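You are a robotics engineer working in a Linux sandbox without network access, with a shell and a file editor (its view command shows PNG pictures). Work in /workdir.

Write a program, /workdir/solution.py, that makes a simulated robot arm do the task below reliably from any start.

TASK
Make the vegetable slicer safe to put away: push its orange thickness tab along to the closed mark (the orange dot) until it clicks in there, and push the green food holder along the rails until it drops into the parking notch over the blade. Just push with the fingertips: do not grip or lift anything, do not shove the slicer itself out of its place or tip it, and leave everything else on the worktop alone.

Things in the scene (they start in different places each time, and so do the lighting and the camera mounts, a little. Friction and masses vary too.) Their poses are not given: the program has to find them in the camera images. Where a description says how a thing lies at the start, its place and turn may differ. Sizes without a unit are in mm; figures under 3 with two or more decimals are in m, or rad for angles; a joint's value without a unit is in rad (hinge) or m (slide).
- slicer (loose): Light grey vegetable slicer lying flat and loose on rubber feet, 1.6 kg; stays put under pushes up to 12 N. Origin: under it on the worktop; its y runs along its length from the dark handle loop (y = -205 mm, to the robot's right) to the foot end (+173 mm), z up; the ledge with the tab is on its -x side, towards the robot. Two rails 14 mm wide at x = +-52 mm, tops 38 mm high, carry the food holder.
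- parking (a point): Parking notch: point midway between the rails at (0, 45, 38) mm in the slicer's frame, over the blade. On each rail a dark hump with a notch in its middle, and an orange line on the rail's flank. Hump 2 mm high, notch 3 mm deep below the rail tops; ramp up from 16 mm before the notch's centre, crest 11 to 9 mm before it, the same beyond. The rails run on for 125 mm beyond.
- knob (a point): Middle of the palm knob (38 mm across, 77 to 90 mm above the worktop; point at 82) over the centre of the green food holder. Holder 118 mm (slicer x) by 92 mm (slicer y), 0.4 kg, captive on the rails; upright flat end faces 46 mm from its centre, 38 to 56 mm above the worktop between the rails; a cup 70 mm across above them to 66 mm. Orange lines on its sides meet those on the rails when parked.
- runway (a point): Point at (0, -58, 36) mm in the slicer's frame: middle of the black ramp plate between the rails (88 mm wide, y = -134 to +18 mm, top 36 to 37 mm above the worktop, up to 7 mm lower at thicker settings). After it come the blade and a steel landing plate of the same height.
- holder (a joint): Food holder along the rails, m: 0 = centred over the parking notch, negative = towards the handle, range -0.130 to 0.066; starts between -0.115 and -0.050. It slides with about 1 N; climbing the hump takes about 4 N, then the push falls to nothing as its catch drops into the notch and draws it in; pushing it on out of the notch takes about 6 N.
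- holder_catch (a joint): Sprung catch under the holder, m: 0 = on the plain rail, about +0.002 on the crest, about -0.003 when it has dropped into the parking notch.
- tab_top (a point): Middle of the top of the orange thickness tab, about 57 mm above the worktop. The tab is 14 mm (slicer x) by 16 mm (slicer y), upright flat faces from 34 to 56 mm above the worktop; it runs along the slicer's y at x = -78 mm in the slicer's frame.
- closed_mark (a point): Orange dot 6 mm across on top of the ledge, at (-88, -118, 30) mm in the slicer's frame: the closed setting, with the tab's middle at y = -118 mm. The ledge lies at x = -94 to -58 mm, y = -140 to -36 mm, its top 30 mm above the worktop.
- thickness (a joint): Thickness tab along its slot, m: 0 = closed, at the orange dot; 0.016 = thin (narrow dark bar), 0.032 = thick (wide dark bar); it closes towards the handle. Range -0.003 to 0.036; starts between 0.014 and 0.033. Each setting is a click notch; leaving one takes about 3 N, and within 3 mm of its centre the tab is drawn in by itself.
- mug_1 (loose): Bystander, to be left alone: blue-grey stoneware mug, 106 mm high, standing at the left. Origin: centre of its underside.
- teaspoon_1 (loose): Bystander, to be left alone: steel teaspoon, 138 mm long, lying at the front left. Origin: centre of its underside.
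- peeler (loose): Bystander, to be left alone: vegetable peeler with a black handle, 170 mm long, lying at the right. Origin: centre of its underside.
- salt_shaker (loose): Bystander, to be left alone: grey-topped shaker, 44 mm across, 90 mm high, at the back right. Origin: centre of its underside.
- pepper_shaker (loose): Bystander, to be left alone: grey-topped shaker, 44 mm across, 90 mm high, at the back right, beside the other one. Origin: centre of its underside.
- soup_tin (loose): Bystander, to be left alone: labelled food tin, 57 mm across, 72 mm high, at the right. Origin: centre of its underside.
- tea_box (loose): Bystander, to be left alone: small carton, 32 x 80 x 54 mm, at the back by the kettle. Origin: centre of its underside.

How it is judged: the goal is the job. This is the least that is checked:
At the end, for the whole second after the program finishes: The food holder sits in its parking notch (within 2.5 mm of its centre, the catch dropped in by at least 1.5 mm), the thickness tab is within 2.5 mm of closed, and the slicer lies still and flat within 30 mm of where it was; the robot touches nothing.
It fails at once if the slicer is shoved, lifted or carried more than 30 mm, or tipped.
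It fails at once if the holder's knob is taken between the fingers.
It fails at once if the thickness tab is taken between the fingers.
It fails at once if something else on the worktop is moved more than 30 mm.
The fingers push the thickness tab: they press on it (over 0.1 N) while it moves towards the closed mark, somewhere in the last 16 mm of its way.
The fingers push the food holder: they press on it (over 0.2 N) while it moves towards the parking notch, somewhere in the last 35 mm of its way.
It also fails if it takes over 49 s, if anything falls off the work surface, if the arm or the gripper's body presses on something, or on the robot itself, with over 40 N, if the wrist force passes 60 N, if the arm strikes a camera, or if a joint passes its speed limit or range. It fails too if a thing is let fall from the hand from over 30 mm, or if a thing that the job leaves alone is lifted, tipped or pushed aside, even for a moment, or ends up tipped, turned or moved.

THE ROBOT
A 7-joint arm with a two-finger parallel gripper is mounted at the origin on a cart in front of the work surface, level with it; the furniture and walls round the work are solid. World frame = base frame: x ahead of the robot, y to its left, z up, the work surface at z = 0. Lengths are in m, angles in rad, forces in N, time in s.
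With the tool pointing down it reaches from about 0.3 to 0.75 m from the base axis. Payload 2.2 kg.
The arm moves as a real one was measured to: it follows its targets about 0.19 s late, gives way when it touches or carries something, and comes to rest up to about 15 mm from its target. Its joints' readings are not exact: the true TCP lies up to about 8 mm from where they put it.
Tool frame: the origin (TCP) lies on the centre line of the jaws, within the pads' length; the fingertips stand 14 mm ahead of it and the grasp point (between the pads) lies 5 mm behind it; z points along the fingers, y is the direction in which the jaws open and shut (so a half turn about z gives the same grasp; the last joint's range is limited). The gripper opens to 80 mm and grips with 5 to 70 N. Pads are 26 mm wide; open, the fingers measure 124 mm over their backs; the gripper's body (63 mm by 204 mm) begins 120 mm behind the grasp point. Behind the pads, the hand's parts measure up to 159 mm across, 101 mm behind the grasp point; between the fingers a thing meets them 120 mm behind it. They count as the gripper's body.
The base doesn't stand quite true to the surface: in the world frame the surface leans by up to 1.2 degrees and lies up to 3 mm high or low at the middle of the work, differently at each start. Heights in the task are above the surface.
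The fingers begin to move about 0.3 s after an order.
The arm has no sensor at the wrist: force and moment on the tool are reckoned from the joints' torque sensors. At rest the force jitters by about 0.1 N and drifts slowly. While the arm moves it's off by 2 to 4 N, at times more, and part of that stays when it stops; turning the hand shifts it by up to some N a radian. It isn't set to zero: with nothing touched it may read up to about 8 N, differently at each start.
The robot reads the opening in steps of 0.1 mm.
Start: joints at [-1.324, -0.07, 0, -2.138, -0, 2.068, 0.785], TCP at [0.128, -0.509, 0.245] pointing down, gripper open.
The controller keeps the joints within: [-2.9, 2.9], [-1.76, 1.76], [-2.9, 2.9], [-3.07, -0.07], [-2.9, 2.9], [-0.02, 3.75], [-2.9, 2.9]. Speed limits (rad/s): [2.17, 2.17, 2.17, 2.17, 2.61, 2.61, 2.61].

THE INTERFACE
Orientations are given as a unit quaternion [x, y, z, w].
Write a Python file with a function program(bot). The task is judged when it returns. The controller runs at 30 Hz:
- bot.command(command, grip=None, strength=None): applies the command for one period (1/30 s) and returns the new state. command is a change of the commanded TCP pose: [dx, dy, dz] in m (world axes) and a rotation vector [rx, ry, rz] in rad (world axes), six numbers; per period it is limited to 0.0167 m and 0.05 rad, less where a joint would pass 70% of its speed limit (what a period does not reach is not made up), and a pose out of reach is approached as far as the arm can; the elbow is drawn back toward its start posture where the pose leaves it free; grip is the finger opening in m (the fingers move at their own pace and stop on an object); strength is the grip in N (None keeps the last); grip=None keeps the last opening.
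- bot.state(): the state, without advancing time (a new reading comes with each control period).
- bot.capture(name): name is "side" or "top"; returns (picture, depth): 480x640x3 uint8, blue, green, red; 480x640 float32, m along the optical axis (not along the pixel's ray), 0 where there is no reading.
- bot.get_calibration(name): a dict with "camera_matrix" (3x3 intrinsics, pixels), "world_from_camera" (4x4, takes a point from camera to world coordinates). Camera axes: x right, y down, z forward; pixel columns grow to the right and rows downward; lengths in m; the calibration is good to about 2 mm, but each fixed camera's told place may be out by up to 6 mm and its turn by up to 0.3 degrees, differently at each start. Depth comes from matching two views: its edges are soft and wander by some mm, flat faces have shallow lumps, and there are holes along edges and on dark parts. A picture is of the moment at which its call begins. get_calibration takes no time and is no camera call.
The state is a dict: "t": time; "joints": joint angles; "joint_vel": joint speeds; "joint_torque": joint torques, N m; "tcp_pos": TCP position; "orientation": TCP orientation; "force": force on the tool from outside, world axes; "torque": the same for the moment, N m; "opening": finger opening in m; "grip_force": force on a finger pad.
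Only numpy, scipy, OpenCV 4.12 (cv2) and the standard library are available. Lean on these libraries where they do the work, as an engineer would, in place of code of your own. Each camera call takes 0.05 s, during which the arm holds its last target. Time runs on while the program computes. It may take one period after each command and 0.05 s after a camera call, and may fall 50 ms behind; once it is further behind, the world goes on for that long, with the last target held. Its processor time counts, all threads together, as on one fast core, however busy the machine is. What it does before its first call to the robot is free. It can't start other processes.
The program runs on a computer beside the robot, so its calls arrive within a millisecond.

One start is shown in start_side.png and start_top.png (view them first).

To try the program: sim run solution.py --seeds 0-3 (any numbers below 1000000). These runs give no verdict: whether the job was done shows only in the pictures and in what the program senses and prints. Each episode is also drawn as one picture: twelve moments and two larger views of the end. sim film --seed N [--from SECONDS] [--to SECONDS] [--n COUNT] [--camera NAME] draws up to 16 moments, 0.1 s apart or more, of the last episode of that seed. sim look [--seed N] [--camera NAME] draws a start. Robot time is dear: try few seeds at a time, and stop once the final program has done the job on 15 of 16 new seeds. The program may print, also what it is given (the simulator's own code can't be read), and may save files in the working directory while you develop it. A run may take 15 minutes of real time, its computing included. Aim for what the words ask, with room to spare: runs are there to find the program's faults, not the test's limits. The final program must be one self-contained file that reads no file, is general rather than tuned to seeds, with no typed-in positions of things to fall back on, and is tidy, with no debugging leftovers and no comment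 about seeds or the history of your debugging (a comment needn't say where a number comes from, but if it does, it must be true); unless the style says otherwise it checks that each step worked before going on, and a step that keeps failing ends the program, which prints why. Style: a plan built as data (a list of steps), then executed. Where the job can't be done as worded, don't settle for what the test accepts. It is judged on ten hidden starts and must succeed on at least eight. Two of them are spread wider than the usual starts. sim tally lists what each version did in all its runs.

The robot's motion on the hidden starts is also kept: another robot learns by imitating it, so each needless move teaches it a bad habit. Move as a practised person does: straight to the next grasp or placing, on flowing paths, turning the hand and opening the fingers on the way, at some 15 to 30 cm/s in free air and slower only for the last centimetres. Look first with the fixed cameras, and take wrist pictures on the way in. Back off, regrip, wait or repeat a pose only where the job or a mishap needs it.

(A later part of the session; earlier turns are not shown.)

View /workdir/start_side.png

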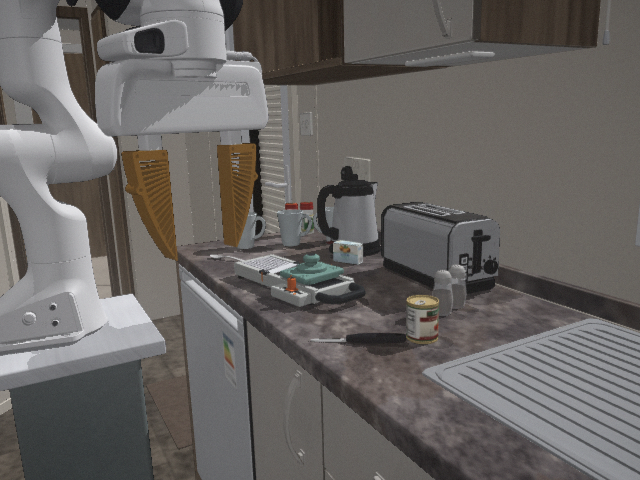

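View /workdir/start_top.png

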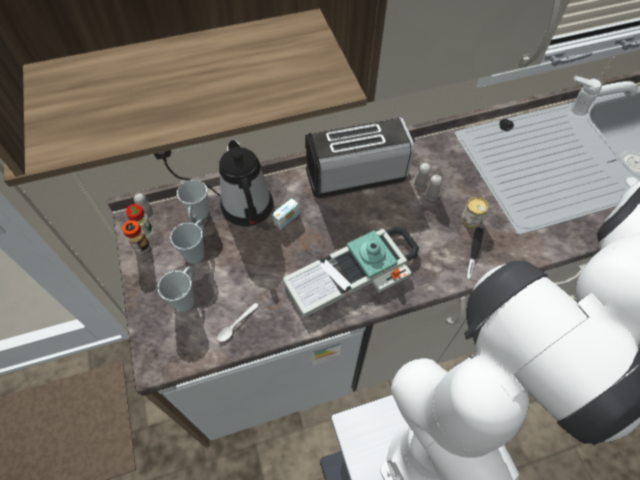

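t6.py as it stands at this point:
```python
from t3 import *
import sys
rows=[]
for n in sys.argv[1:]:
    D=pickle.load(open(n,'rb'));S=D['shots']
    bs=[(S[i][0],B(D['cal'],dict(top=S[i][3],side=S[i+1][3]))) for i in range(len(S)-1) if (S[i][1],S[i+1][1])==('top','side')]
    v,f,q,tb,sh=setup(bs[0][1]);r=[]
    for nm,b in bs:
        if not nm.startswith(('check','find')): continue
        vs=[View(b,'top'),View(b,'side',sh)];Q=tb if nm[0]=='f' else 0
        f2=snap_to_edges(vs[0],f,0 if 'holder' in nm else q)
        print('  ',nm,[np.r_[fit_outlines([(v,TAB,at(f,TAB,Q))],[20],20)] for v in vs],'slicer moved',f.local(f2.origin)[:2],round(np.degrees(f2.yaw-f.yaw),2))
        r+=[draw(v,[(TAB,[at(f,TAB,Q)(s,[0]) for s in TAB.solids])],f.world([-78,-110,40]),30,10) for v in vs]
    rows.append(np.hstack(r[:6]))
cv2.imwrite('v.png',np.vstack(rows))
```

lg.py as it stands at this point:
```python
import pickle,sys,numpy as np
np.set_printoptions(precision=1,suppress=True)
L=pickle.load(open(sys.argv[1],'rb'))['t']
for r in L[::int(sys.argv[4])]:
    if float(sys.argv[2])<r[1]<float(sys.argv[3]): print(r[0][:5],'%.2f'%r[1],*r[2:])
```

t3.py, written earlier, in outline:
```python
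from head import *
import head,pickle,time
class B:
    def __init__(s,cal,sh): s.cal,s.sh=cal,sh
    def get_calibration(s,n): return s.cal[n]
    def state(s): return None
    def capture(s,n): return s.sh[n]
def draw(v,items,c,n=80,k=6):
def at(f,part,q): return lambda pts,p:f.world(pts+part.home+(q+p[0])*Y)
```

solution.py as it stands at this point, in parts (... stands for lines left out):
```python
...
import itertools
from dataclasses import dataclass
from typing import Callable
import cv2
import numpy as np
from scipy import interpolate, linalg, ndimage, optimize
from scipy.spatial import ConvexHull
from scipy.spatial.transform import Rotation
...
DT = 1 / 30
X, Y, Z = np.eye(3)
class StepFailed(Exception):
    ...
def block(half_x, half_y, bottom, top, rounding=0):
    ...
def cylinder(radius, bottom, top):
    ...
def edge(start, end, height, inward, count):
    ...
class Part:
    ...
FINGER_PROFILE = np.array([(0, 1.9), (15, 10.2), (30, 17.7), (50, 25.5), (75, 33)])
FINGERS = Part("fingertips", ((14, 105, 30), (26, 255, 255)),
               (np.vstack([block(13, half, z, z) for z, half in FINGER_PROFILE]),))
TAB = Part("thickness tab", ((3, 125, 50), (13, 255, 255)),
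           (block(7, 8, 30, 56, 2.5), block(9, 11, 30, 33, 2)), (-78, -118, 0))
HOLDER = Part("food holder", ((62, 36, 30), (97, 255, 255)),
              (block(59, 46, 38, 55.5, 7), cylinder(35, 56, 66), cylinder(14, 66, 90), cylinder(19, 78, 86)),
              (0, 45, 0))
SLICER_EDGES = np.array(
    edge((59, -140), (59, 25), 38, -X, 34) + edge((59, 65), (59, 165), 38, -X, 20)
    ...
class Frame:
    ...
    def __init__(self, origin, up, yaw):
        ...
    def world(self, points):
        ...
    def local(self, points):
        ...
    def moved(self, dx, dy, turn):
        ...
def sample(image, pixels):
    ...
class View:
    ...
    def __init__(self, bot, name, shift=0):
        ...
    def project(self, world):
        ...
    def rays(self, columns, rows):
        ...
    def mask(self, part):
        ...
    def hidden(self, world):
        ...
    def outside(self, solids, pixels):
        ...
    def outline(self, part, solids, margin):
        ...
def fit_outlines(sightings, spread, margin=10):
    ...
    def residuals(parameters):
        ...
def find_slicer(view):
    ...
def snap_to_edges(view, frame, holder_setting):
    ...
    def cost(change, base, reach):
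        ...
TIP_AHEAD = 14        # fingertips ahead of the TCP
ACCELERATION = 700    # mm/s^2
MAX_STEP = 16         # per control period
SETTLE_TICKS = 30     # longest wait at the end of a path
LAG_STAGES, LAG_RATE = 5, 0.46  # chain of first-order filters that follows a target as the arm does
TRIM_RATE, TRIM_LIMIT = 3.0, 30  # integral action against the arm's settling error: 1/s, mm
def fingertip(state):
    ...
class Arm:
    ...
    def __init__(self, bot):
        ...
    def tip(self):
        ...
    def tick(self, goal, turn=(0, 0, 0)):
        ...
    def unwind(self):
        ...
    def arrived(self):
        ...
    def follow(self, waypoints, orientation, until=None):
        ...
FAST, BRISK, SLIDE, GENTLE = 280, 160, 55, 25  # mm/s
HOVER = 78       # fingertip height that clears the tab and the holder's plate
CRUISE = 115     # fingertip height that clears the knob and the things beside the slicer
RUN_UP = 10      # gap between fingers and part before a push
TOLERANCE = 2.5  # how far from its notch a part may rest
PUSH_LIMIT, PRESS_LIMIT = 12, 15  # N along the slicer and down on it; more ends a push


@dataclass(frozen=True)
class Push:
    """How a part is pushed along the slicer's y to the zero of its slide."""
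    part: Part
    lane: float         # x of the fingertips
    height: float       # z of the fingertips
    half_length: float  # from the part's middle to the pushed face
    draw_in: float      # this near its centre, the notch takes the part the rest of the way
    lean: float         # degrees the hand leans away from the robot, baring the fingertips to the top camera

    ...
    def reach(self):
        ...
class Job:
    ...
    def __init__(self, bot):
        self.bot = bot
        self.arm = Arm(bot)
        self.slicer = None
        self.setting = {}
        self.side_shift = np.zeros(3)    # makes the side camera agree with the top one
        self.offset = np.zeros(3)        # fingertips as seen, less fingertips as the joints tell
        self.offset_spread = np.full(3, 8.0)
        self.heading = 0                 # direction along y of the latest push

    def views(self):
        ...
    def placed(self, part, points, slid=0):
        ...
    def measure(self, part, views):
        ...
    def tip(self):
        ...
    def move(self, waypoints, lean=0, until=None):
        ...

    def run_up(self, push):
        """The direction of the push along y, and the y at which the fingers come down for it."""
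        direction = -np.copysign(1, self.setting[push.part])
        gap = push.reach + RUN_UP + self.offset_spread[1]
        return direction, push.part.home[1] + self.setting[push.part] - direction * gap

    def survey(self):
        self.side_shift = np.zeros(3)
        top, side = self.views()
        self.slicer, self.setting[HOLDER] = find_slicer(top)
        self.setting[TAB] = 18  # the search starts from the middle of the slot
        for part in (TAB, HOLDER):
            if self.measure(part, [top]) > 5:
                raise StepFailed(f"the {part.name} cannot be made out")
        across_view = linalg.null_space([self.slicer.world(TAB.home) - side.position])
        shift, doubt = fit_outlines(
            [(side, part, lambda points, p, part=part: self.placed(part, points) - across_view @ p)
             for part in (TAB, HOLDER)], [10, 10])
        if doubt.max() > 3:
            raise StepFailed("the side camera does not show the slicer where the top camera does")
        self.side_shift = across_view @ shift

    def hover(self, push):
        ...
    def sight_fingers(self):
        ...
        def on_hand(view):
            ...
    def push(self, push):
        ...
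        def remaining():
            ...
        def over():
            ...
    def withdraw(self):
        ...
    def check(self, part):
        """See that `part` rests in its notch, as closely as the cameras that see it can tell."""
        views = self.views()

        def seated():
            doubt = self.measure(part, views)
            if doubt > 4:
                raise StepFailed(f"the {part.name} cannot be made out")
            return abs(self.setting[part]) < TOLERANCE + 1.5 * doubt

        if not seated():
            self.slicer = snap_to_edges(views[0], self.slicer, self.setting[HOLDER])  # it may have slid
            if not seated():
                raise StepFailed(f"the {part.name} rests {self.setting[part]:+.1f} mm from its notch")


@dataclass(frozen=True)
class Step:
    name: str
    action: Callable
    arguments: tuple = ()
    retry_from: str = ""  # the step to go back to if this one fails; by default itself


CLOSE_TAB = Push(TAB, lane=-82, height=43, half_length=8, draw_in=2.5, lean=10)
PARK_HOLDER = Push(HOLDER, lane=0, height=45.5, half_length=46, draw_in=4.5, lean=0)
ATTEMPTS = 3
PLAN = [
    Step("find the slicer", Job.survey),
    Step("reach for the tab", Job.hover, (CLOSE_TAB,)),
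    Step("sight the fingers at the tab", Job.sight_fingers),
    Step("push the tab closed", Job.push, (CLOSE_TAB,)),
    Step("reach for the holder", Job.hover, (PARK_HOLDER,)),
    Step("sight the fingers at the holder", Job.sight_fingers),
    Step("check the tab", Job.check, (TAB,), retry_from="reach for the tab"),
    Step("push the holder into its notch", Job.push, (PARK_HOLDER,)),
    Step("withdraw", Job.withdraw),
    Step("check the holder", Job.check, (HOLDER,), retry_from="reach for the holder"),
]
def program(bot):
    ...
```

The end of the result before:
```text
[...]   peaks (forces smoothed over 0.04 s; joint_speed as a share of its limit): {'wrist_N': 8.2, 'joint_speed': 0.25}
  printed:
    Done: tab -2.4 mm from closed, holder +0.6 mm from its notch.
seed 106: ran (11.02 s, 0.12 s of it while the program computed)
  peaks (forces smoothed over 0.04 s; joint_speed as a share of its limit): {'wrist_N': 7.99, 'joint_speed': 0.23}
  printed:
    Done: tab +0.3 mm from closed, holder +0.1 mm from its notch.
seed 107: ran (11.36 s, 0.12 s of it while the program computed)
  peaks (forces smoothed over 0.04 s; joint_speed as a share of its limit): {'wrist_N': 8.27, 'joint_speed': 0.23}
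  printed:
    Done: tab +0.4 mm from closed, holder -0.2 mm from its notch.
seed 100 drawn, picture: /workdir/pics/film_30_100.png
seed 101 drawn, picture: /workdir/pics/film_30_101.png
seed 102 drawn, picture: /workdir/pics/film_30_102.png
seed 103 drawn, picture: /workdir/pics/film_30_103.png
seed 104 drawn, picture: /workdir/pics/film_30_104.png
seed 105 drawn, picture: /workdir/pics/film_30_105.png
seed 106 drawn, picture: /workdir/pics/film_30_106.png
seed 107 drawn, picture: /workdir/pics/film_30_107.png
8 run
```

```bash
cd /workdir; rm data/r_*; sed -i 's/^NW=1/NW=5/; s/^    r=\[\]$/    r=[];j.move([(np.array([-40,-260,110.]),FAST)])/' dbg_tail.py
cat solution.py dbg_tail.py > dbg.py; sim run dbg.py --seeds 104-105; python3 t6.py data/r_*
mkdir -p keep; mv data/r_* keep/
sed 's/draw_in=2.5/draw_in=6.5/' dbg.py > dbg2.py; sim run dbg2.py --seeds 105; python3 lg.py data/r_*.pkl 4.8 6.3 1
```

View /workdir/v.png

```text
seed 104: ran (14.5 s, 0.13 s of it while the program computed)
  peaks (forces smoothed over 0.04 s; joint_speed as a share of its limit): {'wrist_N': 7.77, 'joint_speed': 0.24}
  printed:
     0.23 find the slicer                  tip [-257.4 -717.6  230.5] off [0. 0. 0.] [8. 8. 8.] H,T [-89.4  29.6]
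     3.87 reach for the tab                tip [-81.3 -55.5  77.3] off [0. 0. 0.] [8. 8. 8.] H,T [-89.4  29.6]
     3.97 sight the fingers at the tab     tip [-92.4 -51.3  76.3] off [-12.7   4.1  -1.3] [0.4 0.5 0.8] H,T [-89.4  29.6]
     5.63 push the tab closed              tip [-76.  -98.8  42.3] off [-12.7   4.1  -1.3] [0.4 0.5 0.8] H,T [-89.4   2.4]
     6.93 reach for the holder             tip [  -6.6 -108.1   78.2] off [-12.7   4.1  -1.3] [0.4 0.5 0.8] H,T [-89.4   2.4]
     7.03 sight the fingers at the holder  tip [  -5.  -106.4   76.3] off [-12.8   4.9  -2.6] [0.4 0.7 0.7] H,T [-89.4   2.4]
     7.13 check the tab                    tip [  -3.4 -106.    75.9] off [-12.8   4.9  -2.6] [0.4 0.7 0.7] H,T [-89.4   1.9]
    10.00 push the holder into its notch   tip [  1.8 -12.5  46.2] off [-12.8   4.9  -2.6] [0.4 0.7 0.7] H,T [-4.2  1.9]
    11.40 withdraw                         tip [  0.5 -92.   88.1] off [-12.8   4.9  -2.6] [0.4 0.7 0.7] H,T [-4.2  1.9]
    11.50 check the holder                 tip [ -0.5 -91.4  88.5] off [-12.8   4.9  -2.6] [0.4 0.7 0.7] H,T [0.2 1.9]
    Done: tab +1.9 mm from closed, holder +0.2 mm from its notch.
    data/r_545_129.pkl yaw -13.7
    [[1.6 1.6 1.5 1.5 1.5]
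     [2.4 2.3 2.5 2.5 2.4]
     [0.5 0.5 0.5 0.5 0.5]]
seed 105: ran (14.1 s, 0.13 s of it while the program computed)
  peaks (forces smoothed over 0.04 s; joint_speed as a share of its limit): {'wrist_N': 8.21, 'joint_speed': 0.25}
  printed:
     0.23 find the slicer                  tip [-402.1 -643.   228.6] off [0. 0. 0.] [8. 8. 8.] H,T [-89.   16.8]
     3.77 reach for the tab                tip [-82.1 -68.4  77.5] off [0. 0. 0.] [8. 8. 8.] H,T [-89.   16.8]
     3.87 sight the fingers at the tab     tip [-79.5 -58.1  73.6] off [ 1.  10.6 -4.1] [0.5 0.6 0.8] H,T [-89.   16.8]
     5.27 push the tab closed              tip [-79.  -99.   41.1] off [ 1.  10.6 -4.1] [0.5 0.6 0.8] H,T [-89.    2.2]
     6.57 reach for the holder             tip [  -6.5 -108.    78.4] off [ 1.  10.6 -4.1] [0.5 0.6 0.8] H,T [-89.    2.2]
     6.67 sight the fingers at the holder  tip [  -4.5 -107.7   76.4] off [ 1.2 10.2 -5.1] [0.5 0.7 0.7] H,T [-89.    2.2]
     6.77 check the tab                    tip [  -3.  -107.3   75.9] off [ 1.2 10.2 -5.1] [0.5 0.7 0.7] H,T [-89.   -2.4]
     9.63 push the holder into its notch   tip [  1.  -12.6  48. ] off [ 1.2 10.2 -5.1] [0.5 0.7 0.7] H,T [-4.3 -2.4]
    11.03 withdraw                         tip [  1.8 -91.8  89.5] off [ 1.2 10.2 -5.1] [0.5 0.7 0.7] H,T [-4.3 -2.4]
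    11.13 check the holder                 tip [  0.5 -91.   90. ] off [ 1.2 10.2 -5.1] [0.5 0.7 0.7] H,T [ 0.7 -2.4]
    Done: tab -2.4 mm from closed, holder +0.7 mm from its notch.
    data/r_523_138.pkl yaw 0.5
    [[1.3 1.3 1.3 1.3 1.3]
     [1.5 1.5 1.5 1.5 1.5]
     [0.6 0.6 0.6 0.6 0.6]]
seed 104 drawn, picture: /workdir/pics/film_32_104.png
seed 105 drawn, picture: /workdir/pics/film_32_105.png
2 run
[523.6 138.    0.1] 0.5 -89.0 [0.4] 16.8 [0.9] [-2.9  2.3  3.1] [0.5 0.4] 0.111 0.026
   find the slicer [array([0. , 0.9]), array([0.6, 1.4])] slicer moved [-0.  0.] 0.01
   check the tab [array([-2.7,  0.8]), array([-1.5,  1.4])] slicer moved [-0.3 -0.1] -0.09
   check the holder [array([0.9, 0.8]), array([1.2, 1.5])] slicer moved [-0.3 -0.4] -0.04
[545.8 129.4   0.3] -13.7 -89.4 [0.3] 29.6 [0.7] [-6.   3.4  2.7] [0.4 0.4] 0.114 0.024
   find the slicer [array([0. , 0.7]), array([2. , 2.8])] slicer moved [ 0. -0.] -0.01
   check the tab [array([1.9, 0.7]), array([1.8, 2.5])] slicer moved [-3.3 -0.8] -1.42
   check the holder [array([2.2, 0.7]), array([2. , 2.4])] slicer moved [-4.1 -0.8] -1.49
seed 105: ran (14.11 s, 0.11 s of it while the program computed)
  peaks (forces smoothed over 0.04 s; joint_speed as a share of its limit): {'wrist_N': 8.24, 'joint_speed': 0.25}
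  printed:
     0.21 find the slicer                  tip [-402.1 -643.   228.6] off [0. 0. 0.] [8. 8. 8.] H,T [-89.   16.8]
     3.74 reach for the tab                tip [-82.1 -68.4  77.5] off [0. 0. 0.] [8. 8. 8.] H,T [-89.   16.8]
     3.84 sight the fingers at the tab     tip [-79.5 -58.1  73.6] off [ 0.9 10.5 -4.1] [0.5 0.6 0.8] H,T [-89.   16.8]
     5.21 push the tab closed              tip [-79.  -96.7  41.1] off [ 0.9 10.5 -4.1] [0.5 0.6 0.8] H,T [-89.    4.5]
     6.51 reach for the holder             tip [  -6.7 -107.7   78.6] off [ 0.9 10.5 -4.1] [0.5 0.6 0.8] H,T [-89.    4.5]
     6.61 sight the fingers at the holder  tip [  -4.7 -107.2   76.6] off [ 1.3 10.3 -5. ] [0.5 0.8 0.7] H,T [-89.    4.5]
     6.71 check the tab                    tip [  -3.2 -106.9   76.1] off [ 1.3 10.3 -5. ] [0.5 0.8 0.7] H,T [-89.    1.1]
     9.61 push the holder into its notch   tip [  0.8 -10.8  47.8] off [ 1.3 10.3 -5. ] [0.5 0.8 0.7] H,T [-2.5  1.1]
    11.01 withdraw                         tip [  1.4 -89.9  89.4] off [ 1.3 10.3 -5. ] [0.5 0.8 0.7] H,T [-2.5  1.1]
    11.11 check the holder                 tip [  0.2 -89.2  89.9] off [ 1.3 10.3 -5. ] [0.5 0.8 0.7] H,T [0.6 1.1]
    Done: tab +1.1 mm from closed, holder +0.6 mm from its notch.
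    data/r_523_138.pkl yaw 0.5
    [[1.2 1.2 1.2 1.2 1.2]
     [1.5 1.4 1.4 1.4 1.5]
     [0.6 0.6 0.6 0.6 0.6]]
seed 105 drawn, picture: /workdir/pics/film_33_105.png
1 run
push  4.81 [-82.  -94.4  43. ] [-79.5 -83.8  41.1] [ 3.6 -1.6 -1. ] [-1.3  2.4  6.2]
push  4.84 [-82.  -95.2  43. ] [-79.5 -84.   41.1] [ 3.4 -2.  -0.9] [-1.6  2.5  6.3]
push  4.88 [-82.  -96.1  43. ] [-79.5 -84.2  41. ] [ 3.1 -2.4 -0.7] [-1.6  3.9  5.3]
push  4.91 [-82.  -96.9  43. ] [-79.4 -84.5  41.1] [ 2.9 -3.  -0.6] [-1.6  4.1  5.3]
push  4.94 [-82.  -97.8  43. ] [-79.4 -84.8  41.1] [ 2.7 -3.6 -0.4] [-1.7  4.4  5.3]
push  4.97 [-82.  -98.6  43. ] [-79.3 -85.4  41.1] [ 2.5 -4.2 -0.2] [-2.   3.9  4.9]
push  5.01 [-82.  -99.4  43. ] [-79.2 -86.2  41.1] [ 2.3 -4.9 -0.1] [-2.4  4.5  4.4]
push  5.04 [ -82.  -100.3   43. ] [-79.2 -87.3  41.1] [ 2.  -5.6  0.1] [-1.1  3.9  4.8]
push  5.08 [ -82.  -100.9   43. ] [-79.2 -88.8  41.1] [ 1.8 -6.3  0.3] [-2.5  3.   4.4]
push  5.11 [ -82.  -101.2   43. ] [-79.1 -90.6  41.1] [ 1.6 -6.9  0.4] [-2.3  3.7  4.8]
push  5.14 [ -82.  -101.2   43. ] [-79.1 -92.7  41.1] [ 1.3 -7.5  0.6] [-1.1  1.9  5. ]
push  5.17 [ -82.  -101.2   43. ] [-79.1 -94.7  41.1] [ 1.  -7.9  0.8] [-1.   2.3  5.3]
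push  5.21 [ -82.  -101.2   43. ] [-79.  -96.7  41.1] [ 0.8 -8.3  0.9] [-1.9 -0.4  3. ]
reach 5.24 [ -81.5 -109.3   44.1] [-79.  -98.9  41.1] [0. 0. 0.] [0.1 1.8 4.5]
reach 5.28 [ -81.3 -108.2   43.9] [ -79.  -100.6   41. ] [-0.   0.1  0. ] [-1.9  5.   4. ]
reach 5.31 [ -81.1 -106.3   43.7] [ -79.  -101.5   40.9] [-0.   0.2  0. ] [-1.3  5.   5.3]
reach 5.34 [ -80.7 -103.6   43.8] [ -79.  -101.8   41. ] [-0.   0.4  0.1] [-0.6  2.1  5.5]
reach 5.38 [ -80.2 -100.2   44.4] [ -79.  -101.8   41. ] [-0.1  0.6  0.2] [-1.3  2.1  5. ]
reach 5.41 [-79.7 -96.4  46.3] [ -78.9 -101.6   41. ] [-0.2  0.7  0.3] [-1.9  0.8  4.9]
reach 5.44 [-79.2 -93.4  50.3] [ -78.8 -101.1   41. ] [-0.3  0.7  0.4] [-2.  -0.4  4.5]
reach 5.47 [-79.  -92.   55.4] [ -78.6 -100.4   41. ] [-0.4  0.7  0.5] [-1.1 -1.2  3.8]
reach 5.51 [-78.9 -91.7  60.7] [-78.1 -99.5  41.1] [-0.4  0.7  0.6] [-0.9 -0.7  1.5]
reach 5.54 [-76.6 -92.2  65.4] [-77.7 -98.4  41.6] [-0.5  0.6  0.8] [-0.8 -0.6  1.6]
reach 5.58 [-72.5 -93.1  68.6] [-77.3 -97.1  42.6] [-0.5  0.6  0.9] [-0.5 -1.  -0.4]
reach 5.61 [-67.7 -94.1  70.8] [-76.8 -95.9  44.5] [-0.6  0.6  1.1] [-1.6  0.1  1.9]
reach 5.64 [-62.8 -95.1  72.5] [-75.9 -94.8  47. ] [-0.6  0.6  1.2] [-0.6  0.8  1.4]
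reach 5.67 [-57.7 -96.2  73.7] [-74.4 -94.1  50.3] [-0.7  0.5  1.4] [-1.6  0.8  3.1]
reach 5.71 [-52.6 -97.3  74.7] [-72.2 -93.8  54. ] [-0.7  0.5  1.6] [-0.3 -0.3  1.5]
reach 5.74 [-47.4 -98.3  75.5] [-69.6 -93.9  57.9] [-0.7  0.5  1.7] [-0.   0.4  2.3]
reach 5.78 [-42.2 -99.4  76.1] [-66.7 -94.3  61.6] [-0.8  0.5  1.8] [-1.3  0.3  2. ]
reach 5.81 [ -37.  -100.5   76.6] [-63.7 -95.   65.1] [-0.8  0.5  1.8] [-2.7 -1.1  2.7]
reach 5.84 [ -31.8 -101.6   77. ] [-60.3 -95.9  68.3] [-0.8  0.5  1.9] [-0.6 -0.8  3.2]
reach 5.88 [ -26.6 -102.7   77.4] [-56.8 -97.   71. ] [-0.8  0.5  1.9] [-1.3 -0.9  3.3]
reach 5.91 [ -21.4 -103.8   77.6] [-52.9 -98.2  73.3] [-0.7  0.5  1.9] [-3.7 -0.2  2.8]
reach 5.94 [ -16.2 -104.9   77.8] [-48.8 -99.3  75.3] [-0.7  0.5  1.9] [-1.4 -0.9  1.1]
reach 5.97 [ -11.6 -105.8   77.9] [ -44.7 -100.5   77. ] [-0.7  0.5  1.9] [-1.5  0.1  1.7]
reach 6.01 [  -7.8 -106.6   78. ] [ -40.5 -101.8   78.6] [-0.6  0.5  1.9] [-2.1 -0.1  1.3]
reach 6.04 [  -4.7 -107.3   78. ] [ -36.3 -103.    80. ] [-0.6  0.5  1.8] [-3.8  0.4  3.2]
reach 6.08 [  -2.4 -107.8   78. ] [ -32.1 -104.1   81.3] [-0.5  0.5  1.8] [-1.4  0.5  1.3]
reach 6.11 [  -0.9 -108.1   78. ] [ -27.9 -105.2   82.2] [-0.4  0.5  1.7] [-1.2 -1.1  2.5]
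reach 6.14 [  -0.3 -108.2   78. ] [ -24.1 -106.1   82.9] [-0.2  0.6  1.6] [-2.7  0.3  4.1]
reach 6.17 [  -0.  -108.3   78. ] [ -20.6 -106.9   83.3] [-0.   0.6  1.4] [ 0.  -1.6  3. ]
reach 6.21 [  -0.  -108.3   78. ] [ -17.5 -107.6   83.4] [0.2 0.7 1.1] [-1.7 -0.8  1.4]
reach 6.24 [  -0.  -108.3   78. ] [ -14.9 -108.1   83.2] [0.6 0.8 0.8] [-2.1 -1.6  2.7]
reach 6.28 [  -0.  -108.3   78. ] [ -12.9 -108.5   82.9] [1.  0.9 0.5] [-1.6 -1.5  1.3]
```

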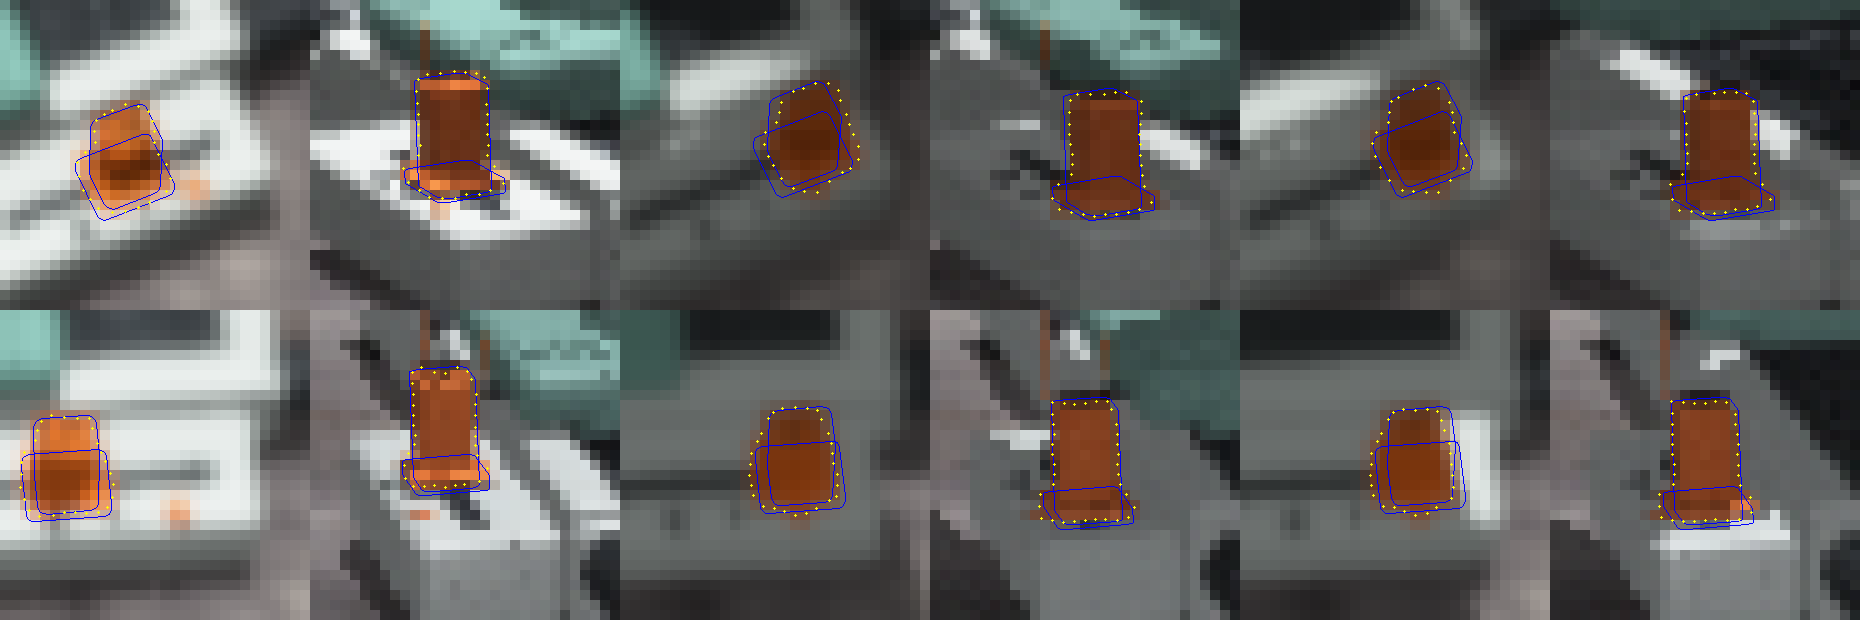

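```bash
cd /workdir; python3 - <<'E'
from t3 import *
D=pickle.load(open('keep/r_545_129.pkl','rb'));S=D['shots']
v,f,q,tb,sh=setup(B(D['cal'],dict(top=S[0][3],side=S[1][3])))
w=View(B(D['cal'],dict(top=S[-2][3])),'top');f2=snap_to_edges(w,f,0);print('arm away: moved',f.local(f2.origin),np.degrees(f2.yaw-f.yaw))
s=open('tail.py').read()
i=s.index('        views = self.views()\n\n        def seated');j=s.index('\n\n@dataclass(frozen=True)\nclass Step')
s=s[:i]+'''        doubt = self.measure(part, self.views())
        if doubt > 4:
            raise StepFailed(f"the {part.name} cannot be made out")
        if abs(self.setting[part]) > TOLERANCE + 1.5 * doubt:
            raise StepFailed(f"the {part.name} rests {self.setting[part]:+.1f} mm from its notch")
'''+s[j:]
s=s.replace('lane=-82','lane=-85').replace('draw_in=2.5','draw_in=3')
s=s.replace('mm from closed, holder','mm from closed, "\n          f"holder')
s=s.replace('    def survey(self):\n','    def survey(self):\n        """Find the slicer and its two slides from above, and line the side camera up on them."""\n')
s=s.replace('        self.side_shift = np.zeros(3)\n        top','        top')
open('tail.py','w').write(s)
E
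cat head.py tail.py > solution.py; sim run solution.py --seeds 200-207
```

```text
[545.8 129.4   0.3] -13.7 -89.4 [0.3] 29.6 [0.7] [-6.   3.4  2.7] [0.4 0.4] 0.13 0.03
arm away: moved [-4.1 -0.8  0. ] -1.4946194198303049
seed 200: ran (11.68 s, 0.12 s of it while the program computed)
  peaks (forces smoothed over 0.04 s; joint_speed as a share of its limit): {'wrist_N': 8.38, 'joint_speed': 0.19}
  printed:
    Done: tab -1.8 mm from closed, holder +1.1 mm from its notch.
seed 201: ran (11.43 s, 0.13 s of it while the program computed)
  peaks (forces smoothed over 0.04 s; joint_speed as a share of its limit): {'wrist_N': 8.31, 'joint_speed': 0.24}
  printed:
    Done: tab +0.5 mm from closed, holder -0.2 mm from its notch.
seed 202: ran (11.77 s, 0.13 s of it while the program computed)
  peaks (forces smoothed over 0.04 s; joint_speed as a share of its limit): {'wrist_N': 8.73, 'joint_speed': 0.18}
  printed:
    Done: tab -0.3 mm from closed, holder -0.1 mm from its notch.
seed 203: ran (12.52 s, 0.12 s of it while the program computed)
  peaks (forces smoothed over 0.04 s; joint_speed as a share of its limit): {'wrist_N': 8.5, 'joint_speed': 0.2}
  printed:
    Done: tab -2.5 mm from closed, holder +0.9 mm from its notch.
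seed 204: ran (12.79 s, 0.12 s of it while the program computed)
  peaks (forces smoothed over 0.04 s; joint_speed as a share of its limit): {'wrist_N': 8.56, 'joint_speed': 0.25}
  printed:
    Done: tab -2.1 mm from closed, holder +1.1 mm from its notch.
seed 205: ran (11.44 s, 0.11 s of it while the program computed)
  peaks (forces smoothed over 0.04 s; joint_speed as a share of its limit): {'wrist_N': 9.32, 'joint_speed': 0.18}
  printed:
    Done: tab -1.5 mm from closed, holder +1.3 mm from its notch.
seed 206: ran (11.0 s, 0.13 s of it while the program computed)
  peaks (forces smoothed over 0.04 s; joint_speed as a share of its limit): {'wrist_N': 7.94, 'joint_speed': 0.2}
  printed:
    Done: tab +0.4 mm from closed, holder +0.8 mm from its notch.
seed 207: ran (11.06 s, 0.12 s of it while the program computed)
  peaks (forces smoothed over 0.04 s; joint_speed as a share of its limit): {'wrist_N': 8.76, 'joint_speed': 0.2}
  printed:
    Done: tab -0.7 mm from closed, holder -0.1 mm from its notch.
seed 200 drawn, picture: /workdir/pics/film_41_200.png
seed 201 drawn, picture: /workdir/pics/film_41_201.png
seed 202 drawn, picture: /workdir/pics/film_41_202.png
seed 203 drawn, picture: /workdir/pics/film_41_203.png
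seed 204 drawn, picture: /workdir/pics/film_41_204.png
seed 205 drawn, picture: /workdir/pics/film_41_205.png
seed 206 drawn, picture: /workdir/pics/film_41_206.png
seed 207 drawn, picture: /workdir/pics/film_41_207.png
8 run
```

```bash
cd /workdir; rm -f data/r_*; sed -i 's/\[-40,-260,110.\]),FAST)\])/j.slicer.local(np.array([128,-509,230.]))),FAST)]);f2,_=find_slicer(View(bot,"top"));print("slicer moved",j.slicer.local(f2.origin).round(2),round(np.degrees(f2.yaw-j.slicer.yaw),2));j.slicer=f2/; s/^NW=5/NW=2/' dbg_tail.py
cat solution.py dbg_tail.py > dbg.py; (sim run dbg.py --seeds 104; sim run dbg.py --seeds 203-204) | grep -v 'reach\|sight\|withdraw'; python3 t6.py data/r_*
```

```text
seed 104: ran (16.55 s, 0.2 s of it while the program computed)
  peaks (forces smoothed over 0.04 s; joint_speed as a share of its limit): {'wrist_N': 7.83, 'joint_speed': 0.24}
  printed:
     0.21 find the slicer                  tip [-257.4 -717.6  230.5] off [0. 0. 0.] [8. 8. 8.] H,T [-89.4  29.6]
     5.61 push the tab closed              tip [-79.1 -98.9  42.2] off [-12.7   4.   -1.1] [0.4 0.5 0.8] H,T [-89.4   2.3]
     7.11 check the tab                    tip [  -3.7 -106.2   75.5] off [-12.8   4.7  -2.6] [0.4 0.7 0.7] H,T [-89.4   1.8]
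     9.97 push the holder into its notch   tip [  1.7 -12.1  46.2] off [-12.8   4.7  -2.6] [0.4 0.7 0.7] H,T [-3.7  1.8]
    11.47 check the holder                 tip [ -0.5 -91.   88.5] off [-12.8   4.7  -2.6] [0.4 0.7 0.7] H,T [0.4 1.8]
    Done: tab +1.8 mm from closed, holder +0.4 mm from its notch.
    data/r_545_129.pkl yaw -13.7
    slicer moved [ 0.49  0.08 -0.71] 0.05
    [[1.9 1.9]
     [5.9 5.7]
     [0.7 0.7]]
seed 104 drawn, picture: /workdir/pics/film_42_104.png
1 run
seed 203: ran (15.99 s, 0.21 s of it while the program computed)
  peaks (forces smoothed over 0.04 s; joint_speed as a share of its limit): {'wrist_N': 8.5, 'joint_speed': 0.21}
  printed:
     0.22 find the slicer                  tip [-291.  -605.   227.9] off [0. 0. 0.] [8. 8. 8.] H,T [-93.7  32.7]
     5.25 push the tab closed              tip [-81.  -99.1  40.8] off [-7.6 12.8 -4. ] [0.4 0.5 0.7] H,T [-93.7   2.1]
     6.75 check the tab                    tip [  -2.2 -111.5   75.7] off [-6.8 12.8 -5.3] [0.4 0.6 0.6] H,T [-93.7  -2.5]
     9.72 push the holder into its notch   tip [  1.4 -12.   47.6] off [-6.8 12.8 -5.3] [0.4 0.6 0.6] H,T [-3.6 -2.5]
    11.22 check the holder                 tip [ -0.  -90.   89.4] off [-6.8 12.8 -5.3] [0.4 0.6 0.6] H,T [ 0.9 -2.5]
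    Done: tab -2.5 mm from closed, holder +0.9 mm from its notch.
    data/r_588_-20.pkl yaw -17.5
    slicer moved [0.09 0.18 0.47] 0.17
    [[0.6 0.6]
     [1.9 1.9]
     [0.6 0.6]]
seed 204: ran (16.48 s, 0.2 s of it while the program computed)
  peaks (forces smoothed over 0.04 s; joint_speed as a share of its limit): {'wrist_N': 8.45, 'joint_speed': 0.25}
  printed:
     0.22 find the slicer                  tip [-342.1 -651.2  236.1] off [0. 0. 0.] [8. 8. 8.] H,T [-113.5   17.2]
     5.15 push the tab closed              tip [-82.  -99.5  41. ] off [ 1.2  0.8 -3.3] [0.4 0.5 0.8] H,T [-113.5    1.7]
     6.68 check the tab                    tip [  -3.7 -132.    75.9] off [ 1.2  0.6 -4.7] [0.4 0.6 0.7] H,T [-113.5   -2.1]
    10.02 push the holder into its notch   tip [  1.5 -11.4  47.2] off [ 1.2  0.6 -4.7] [0.4 0.6 0.7] H,T [-3.  -2.1]
    11.48 check the holder                 tip [  0.3 -90.2  89.2] off [ 1.2  0.6 -4.7] [0.4 0.6 0.7] H,T [ 1.  -2.1]
    Done: tab -2.1 mm from closed, holder +1.0 mm from its notch.
    data/r_530_109.pkl yaw -5.3
    slicer moved [ 0.67 -0.11 -0.8 ] 0.12
    [[1.  1. ]
     [4.6 4.6]
     [1.2 1.2]]
seed 203 drawn, picture: /workdir/pics/film_44_203.png
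seed 204 drawn, picture: /workdir/pics/film_44_204.png
2 run
[531.  109.4   0.5] -5.3 -113.5 [0.4] 17.2 [0.8] [ 2.4 -1.8 -2.3] [0.4 0.4] 0.122 0.028
   find the slicer [array([-0. ,  0.8]), array([1. , 1.7])] slicer moved [ 0.1 -0. ] 0.04
   check the tab [array([-2.1,  0.8]), array([-2.2,  1.8])] slicer moved [0.2 0.1] 0.06
   check the holder [array([0.8, 0.8]), array([0.3, 1.9])] slicer moved [ 0.2 -0.1] 0.1
[545.8 129.4   0.3] -13.7 -89.4 [0.3] 29.6 [0.7] [-6.   3.4  2.7] [0.4 0.4] 0.127 0.033
   find the slicer [array([0. , 0.7]), array([2. , 2.8])] slicer moved [ 0. -0.] -0.01
   check the tab [array([1.8, 0.7]), array([1.9, 2.5])] slicer moved [-3.4 -0.8] -1.44
   check the holder [array([2.1, 0.7]), array([1.9, 2.4])] slicer moved [-4.3 -0.7] -1.52
[588.3 -20.9  -0.3] -17.5 -93.7 [0.4] 32.7 [0.8] [-8.2  3.1 -3.1] [0.4 0.3] 0.114 0.031
   find the slicer [array([0. , 0.8]), array([1.2, 2.3])] slicer moved [0.1 0. ] 0.04
   check the tab [array([-2.4,  0.8]), array([-3.,  2.])] slicer moved [ 0.2 -0.2] 0.14
   check the holder [array([0.2, 1.1]), array([0., 2.])] slicer moved [0.7 0.6] 0.22
```

```bash
cd /workdir; sim run solution.py --seeds 208-215 | grep -v drawn; sim tally | tail -20; python3 - <<'E'
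import cv2,glob,numpy as np
t=[]
for s in range(200,216):
    f=sorted(glob.glob(f'pics/film_*_{s}.png'))[0];a=cv2.imread(f)[835:1005,790:1070]
    a=cv2.resize(a,None,fx=1.75,fy=1.75,interpolation=cv2.INTER_CUBIC);cv2.putText(a,str(s),(5,20),0,.6,(0,255,255),2);t.append(a)
cv2.imwrite('v.png',np.vstack([np.hstack(t[i:i+4]) for i in range(0,16,4)]))
E
```

View /workdir/v.png

```text
seed 208: ran (12.37 s, 0.11 s of it while the program computed)
  peaks (forces smoothed over 0.04 s; joint_speed as a share of its limit): {'wrist_N': 8.04, 'joint_speed': 0.26}
  printed:
    Done: tab +0.8 mm from closed, holder +0.8 mm from its notch.
seed 209: ran (12.48 s, 0.12 s of it while the program computed)
  peaks (forces smoothed over 0.04 s; joint_speed as a share of its limit): {'wrist_N': 8.95, 'joint_speed': 0.2}
  printed:
    Done: tab +0.7 mm from closed, holder +0.3 mm from its notch.
seed 210: ran (12.06 s, 0.12 s of it while the program computed)
  peaks (forces smoothed over 0.04 s; joint_speed as a share of its limit): {'wrist_N': 8.94, 'joint_speed': 0.22}
  printed:
    Done: tab -0.8 mm from closed, holder -0.0 mm from its notch.
seed 211: ran (11.69 s, 0.12 s of it while the program computed)
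  peaks (forces smoothed over 0.04 s; joint_speed as a share of its limit): {'wrist_N': 8.38, 'joint_speed': 0.23}
  printed:
    Done: tab +0.3 mm from closed, holder +0.0 mm from its notch.
seed 212: ran (11.89 s, 0.12 s of it while the program computed)
  peaks (forces smoothed over 0.04 s; joint_speed as a share of its limit): {'wrist_N': 8.38, 'joint_speed': 0.24}
  printed:
    Done: tab -0.2 mm from closed, holder +0.5 mm from its notch.
seed 213: ran (12.28 s, 0.12 s of it while the program computed)
  peaks (forces smoothed over 0.04 s; joint_speed as a share of its limit): {'wrist_N': 8.75, 'joint_speed': 0.27}
  printed:
    Done: tab -0.3 mm from closed, holder -0.1 mm from its notch.
seed 214: ran (11.72 s, 0.12 s of it while the program computed)
  peaks (forces smoothed over 0.04 s; joint_speed as a share of its limit): {'wrist_N': 8.56, 'joint_speed': 0.2}
  printed:
    Done: tab -1.6 mm from closed, holder -0.2 mm from its notch.
seed 215: ran (11.32 s, 0.15 s of it while the program computed)
  peaks (forces smoothed over 0.04 s; joint_speed as a share of its limit): {'wrist_N': 8.42, 'joint_speed': 0.2}
  printed:
    Done: tab +0.3 mm from closed, holder +0.2 mm from its notch.
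8 run
versions 1-1: 8 runs
version 2, ex.py: 2 runs, on seeds 4-5; peak wrist force 1 N, highest fall 0 mm, largest shift of a thing to be left alone 0 mm
version 3, dbg.py: 2 runs, on seeds 4-5; peak wrist force 8 N, highest fall 0 mm, largest shift of a thing to be left alone 0 mm
version 4, dbg.py: 4 runs, on seeds 1-4; peak wrist force 9 N, highest fall 0 mm, largest shift of a thing to be left alone 0 mm
version 5, dbg.py: 2 runs, on seeds 1-2; peak wrist force 8 N, highest fall 0 mm, largest shift of a thing to be left alone 0 mm
version 6, dbg.py: 1 runs, on seeds 1; peak wrist force 8 N, highest fall 0 mm, largest shift of a thing to be left alone 0 mm
version 7, dbg.py: 2 runs, on seeds 0-1; peak wrist force 8 N, highest fall 0 mm, largest shift of a thing to be left alone 0 mm
version 8, dbg.py: 1 runs, on seeds 7; peak wrist force 8 N, highest fall 0 mm, largest shift of a thing to be left alone 0 mm
version 9, solution.py: 8 runs, on seeds 100-107; peak wrist force 8 N, highest fall 0 mm, largest shift of a thing to be left alone 1 mm
version 10, dbg.py: 2 runs, on seeds 104-105; peak wrist force 8 N, highest fall 0 mm, largest shift of a thing to be left alone 0 mm
version 11, dbg2.py: 1 runs, on seeds 105; peak wrist force 8 N, highest fall 0 mm, largest shift of a thing to be left alone 0 mm
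version 12, solution.py as it stands: 16 runs, on seeds 200-215; peak wrist force 9 N, highest fall 0 mm, largest shift of a thing to be left alone 0 mm
version 13, dbg.py: 3 runs, on seeds 104,203-204; peak wrist force 8 N, highest fall 0 mm, largest shift of a thing to be left alone 0 mm
```

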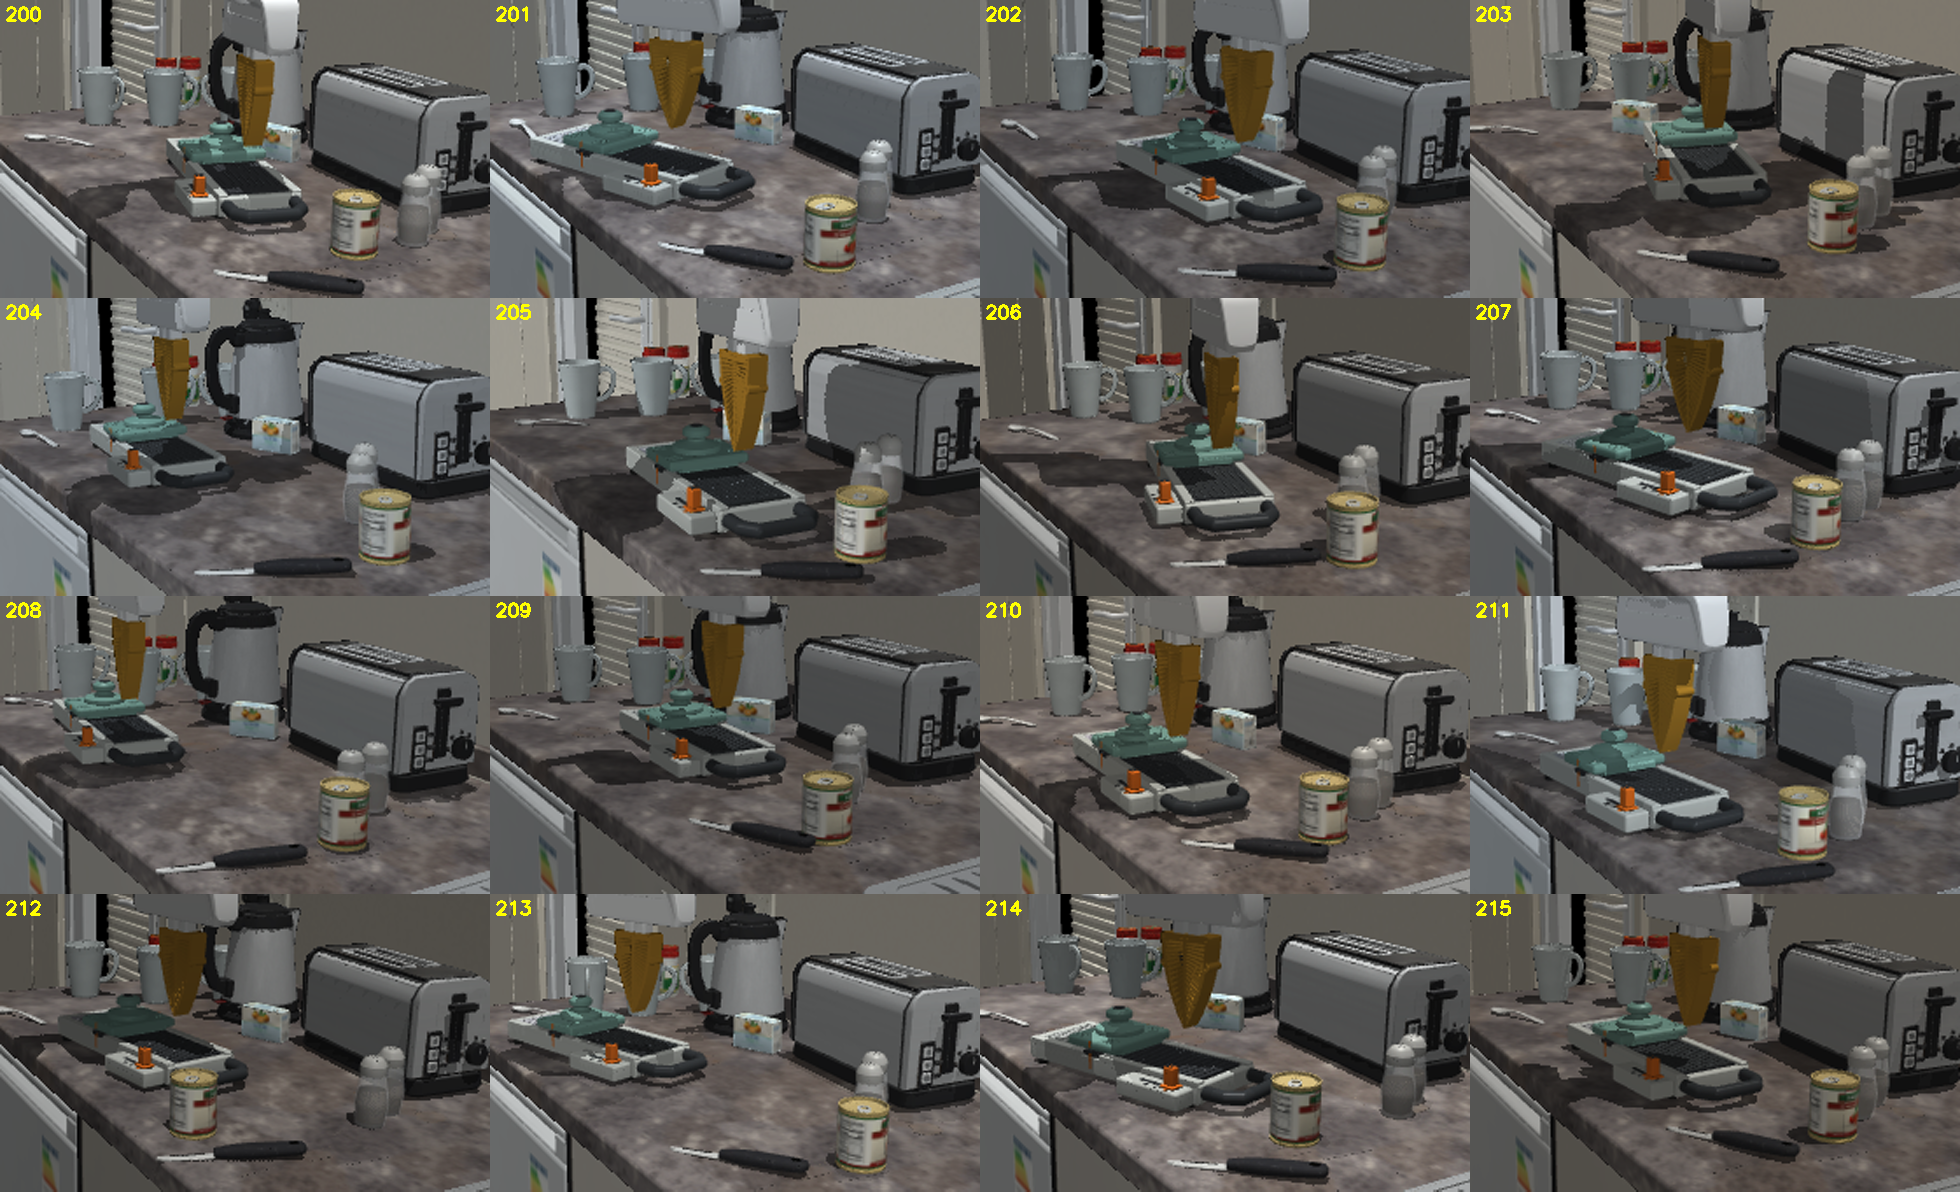

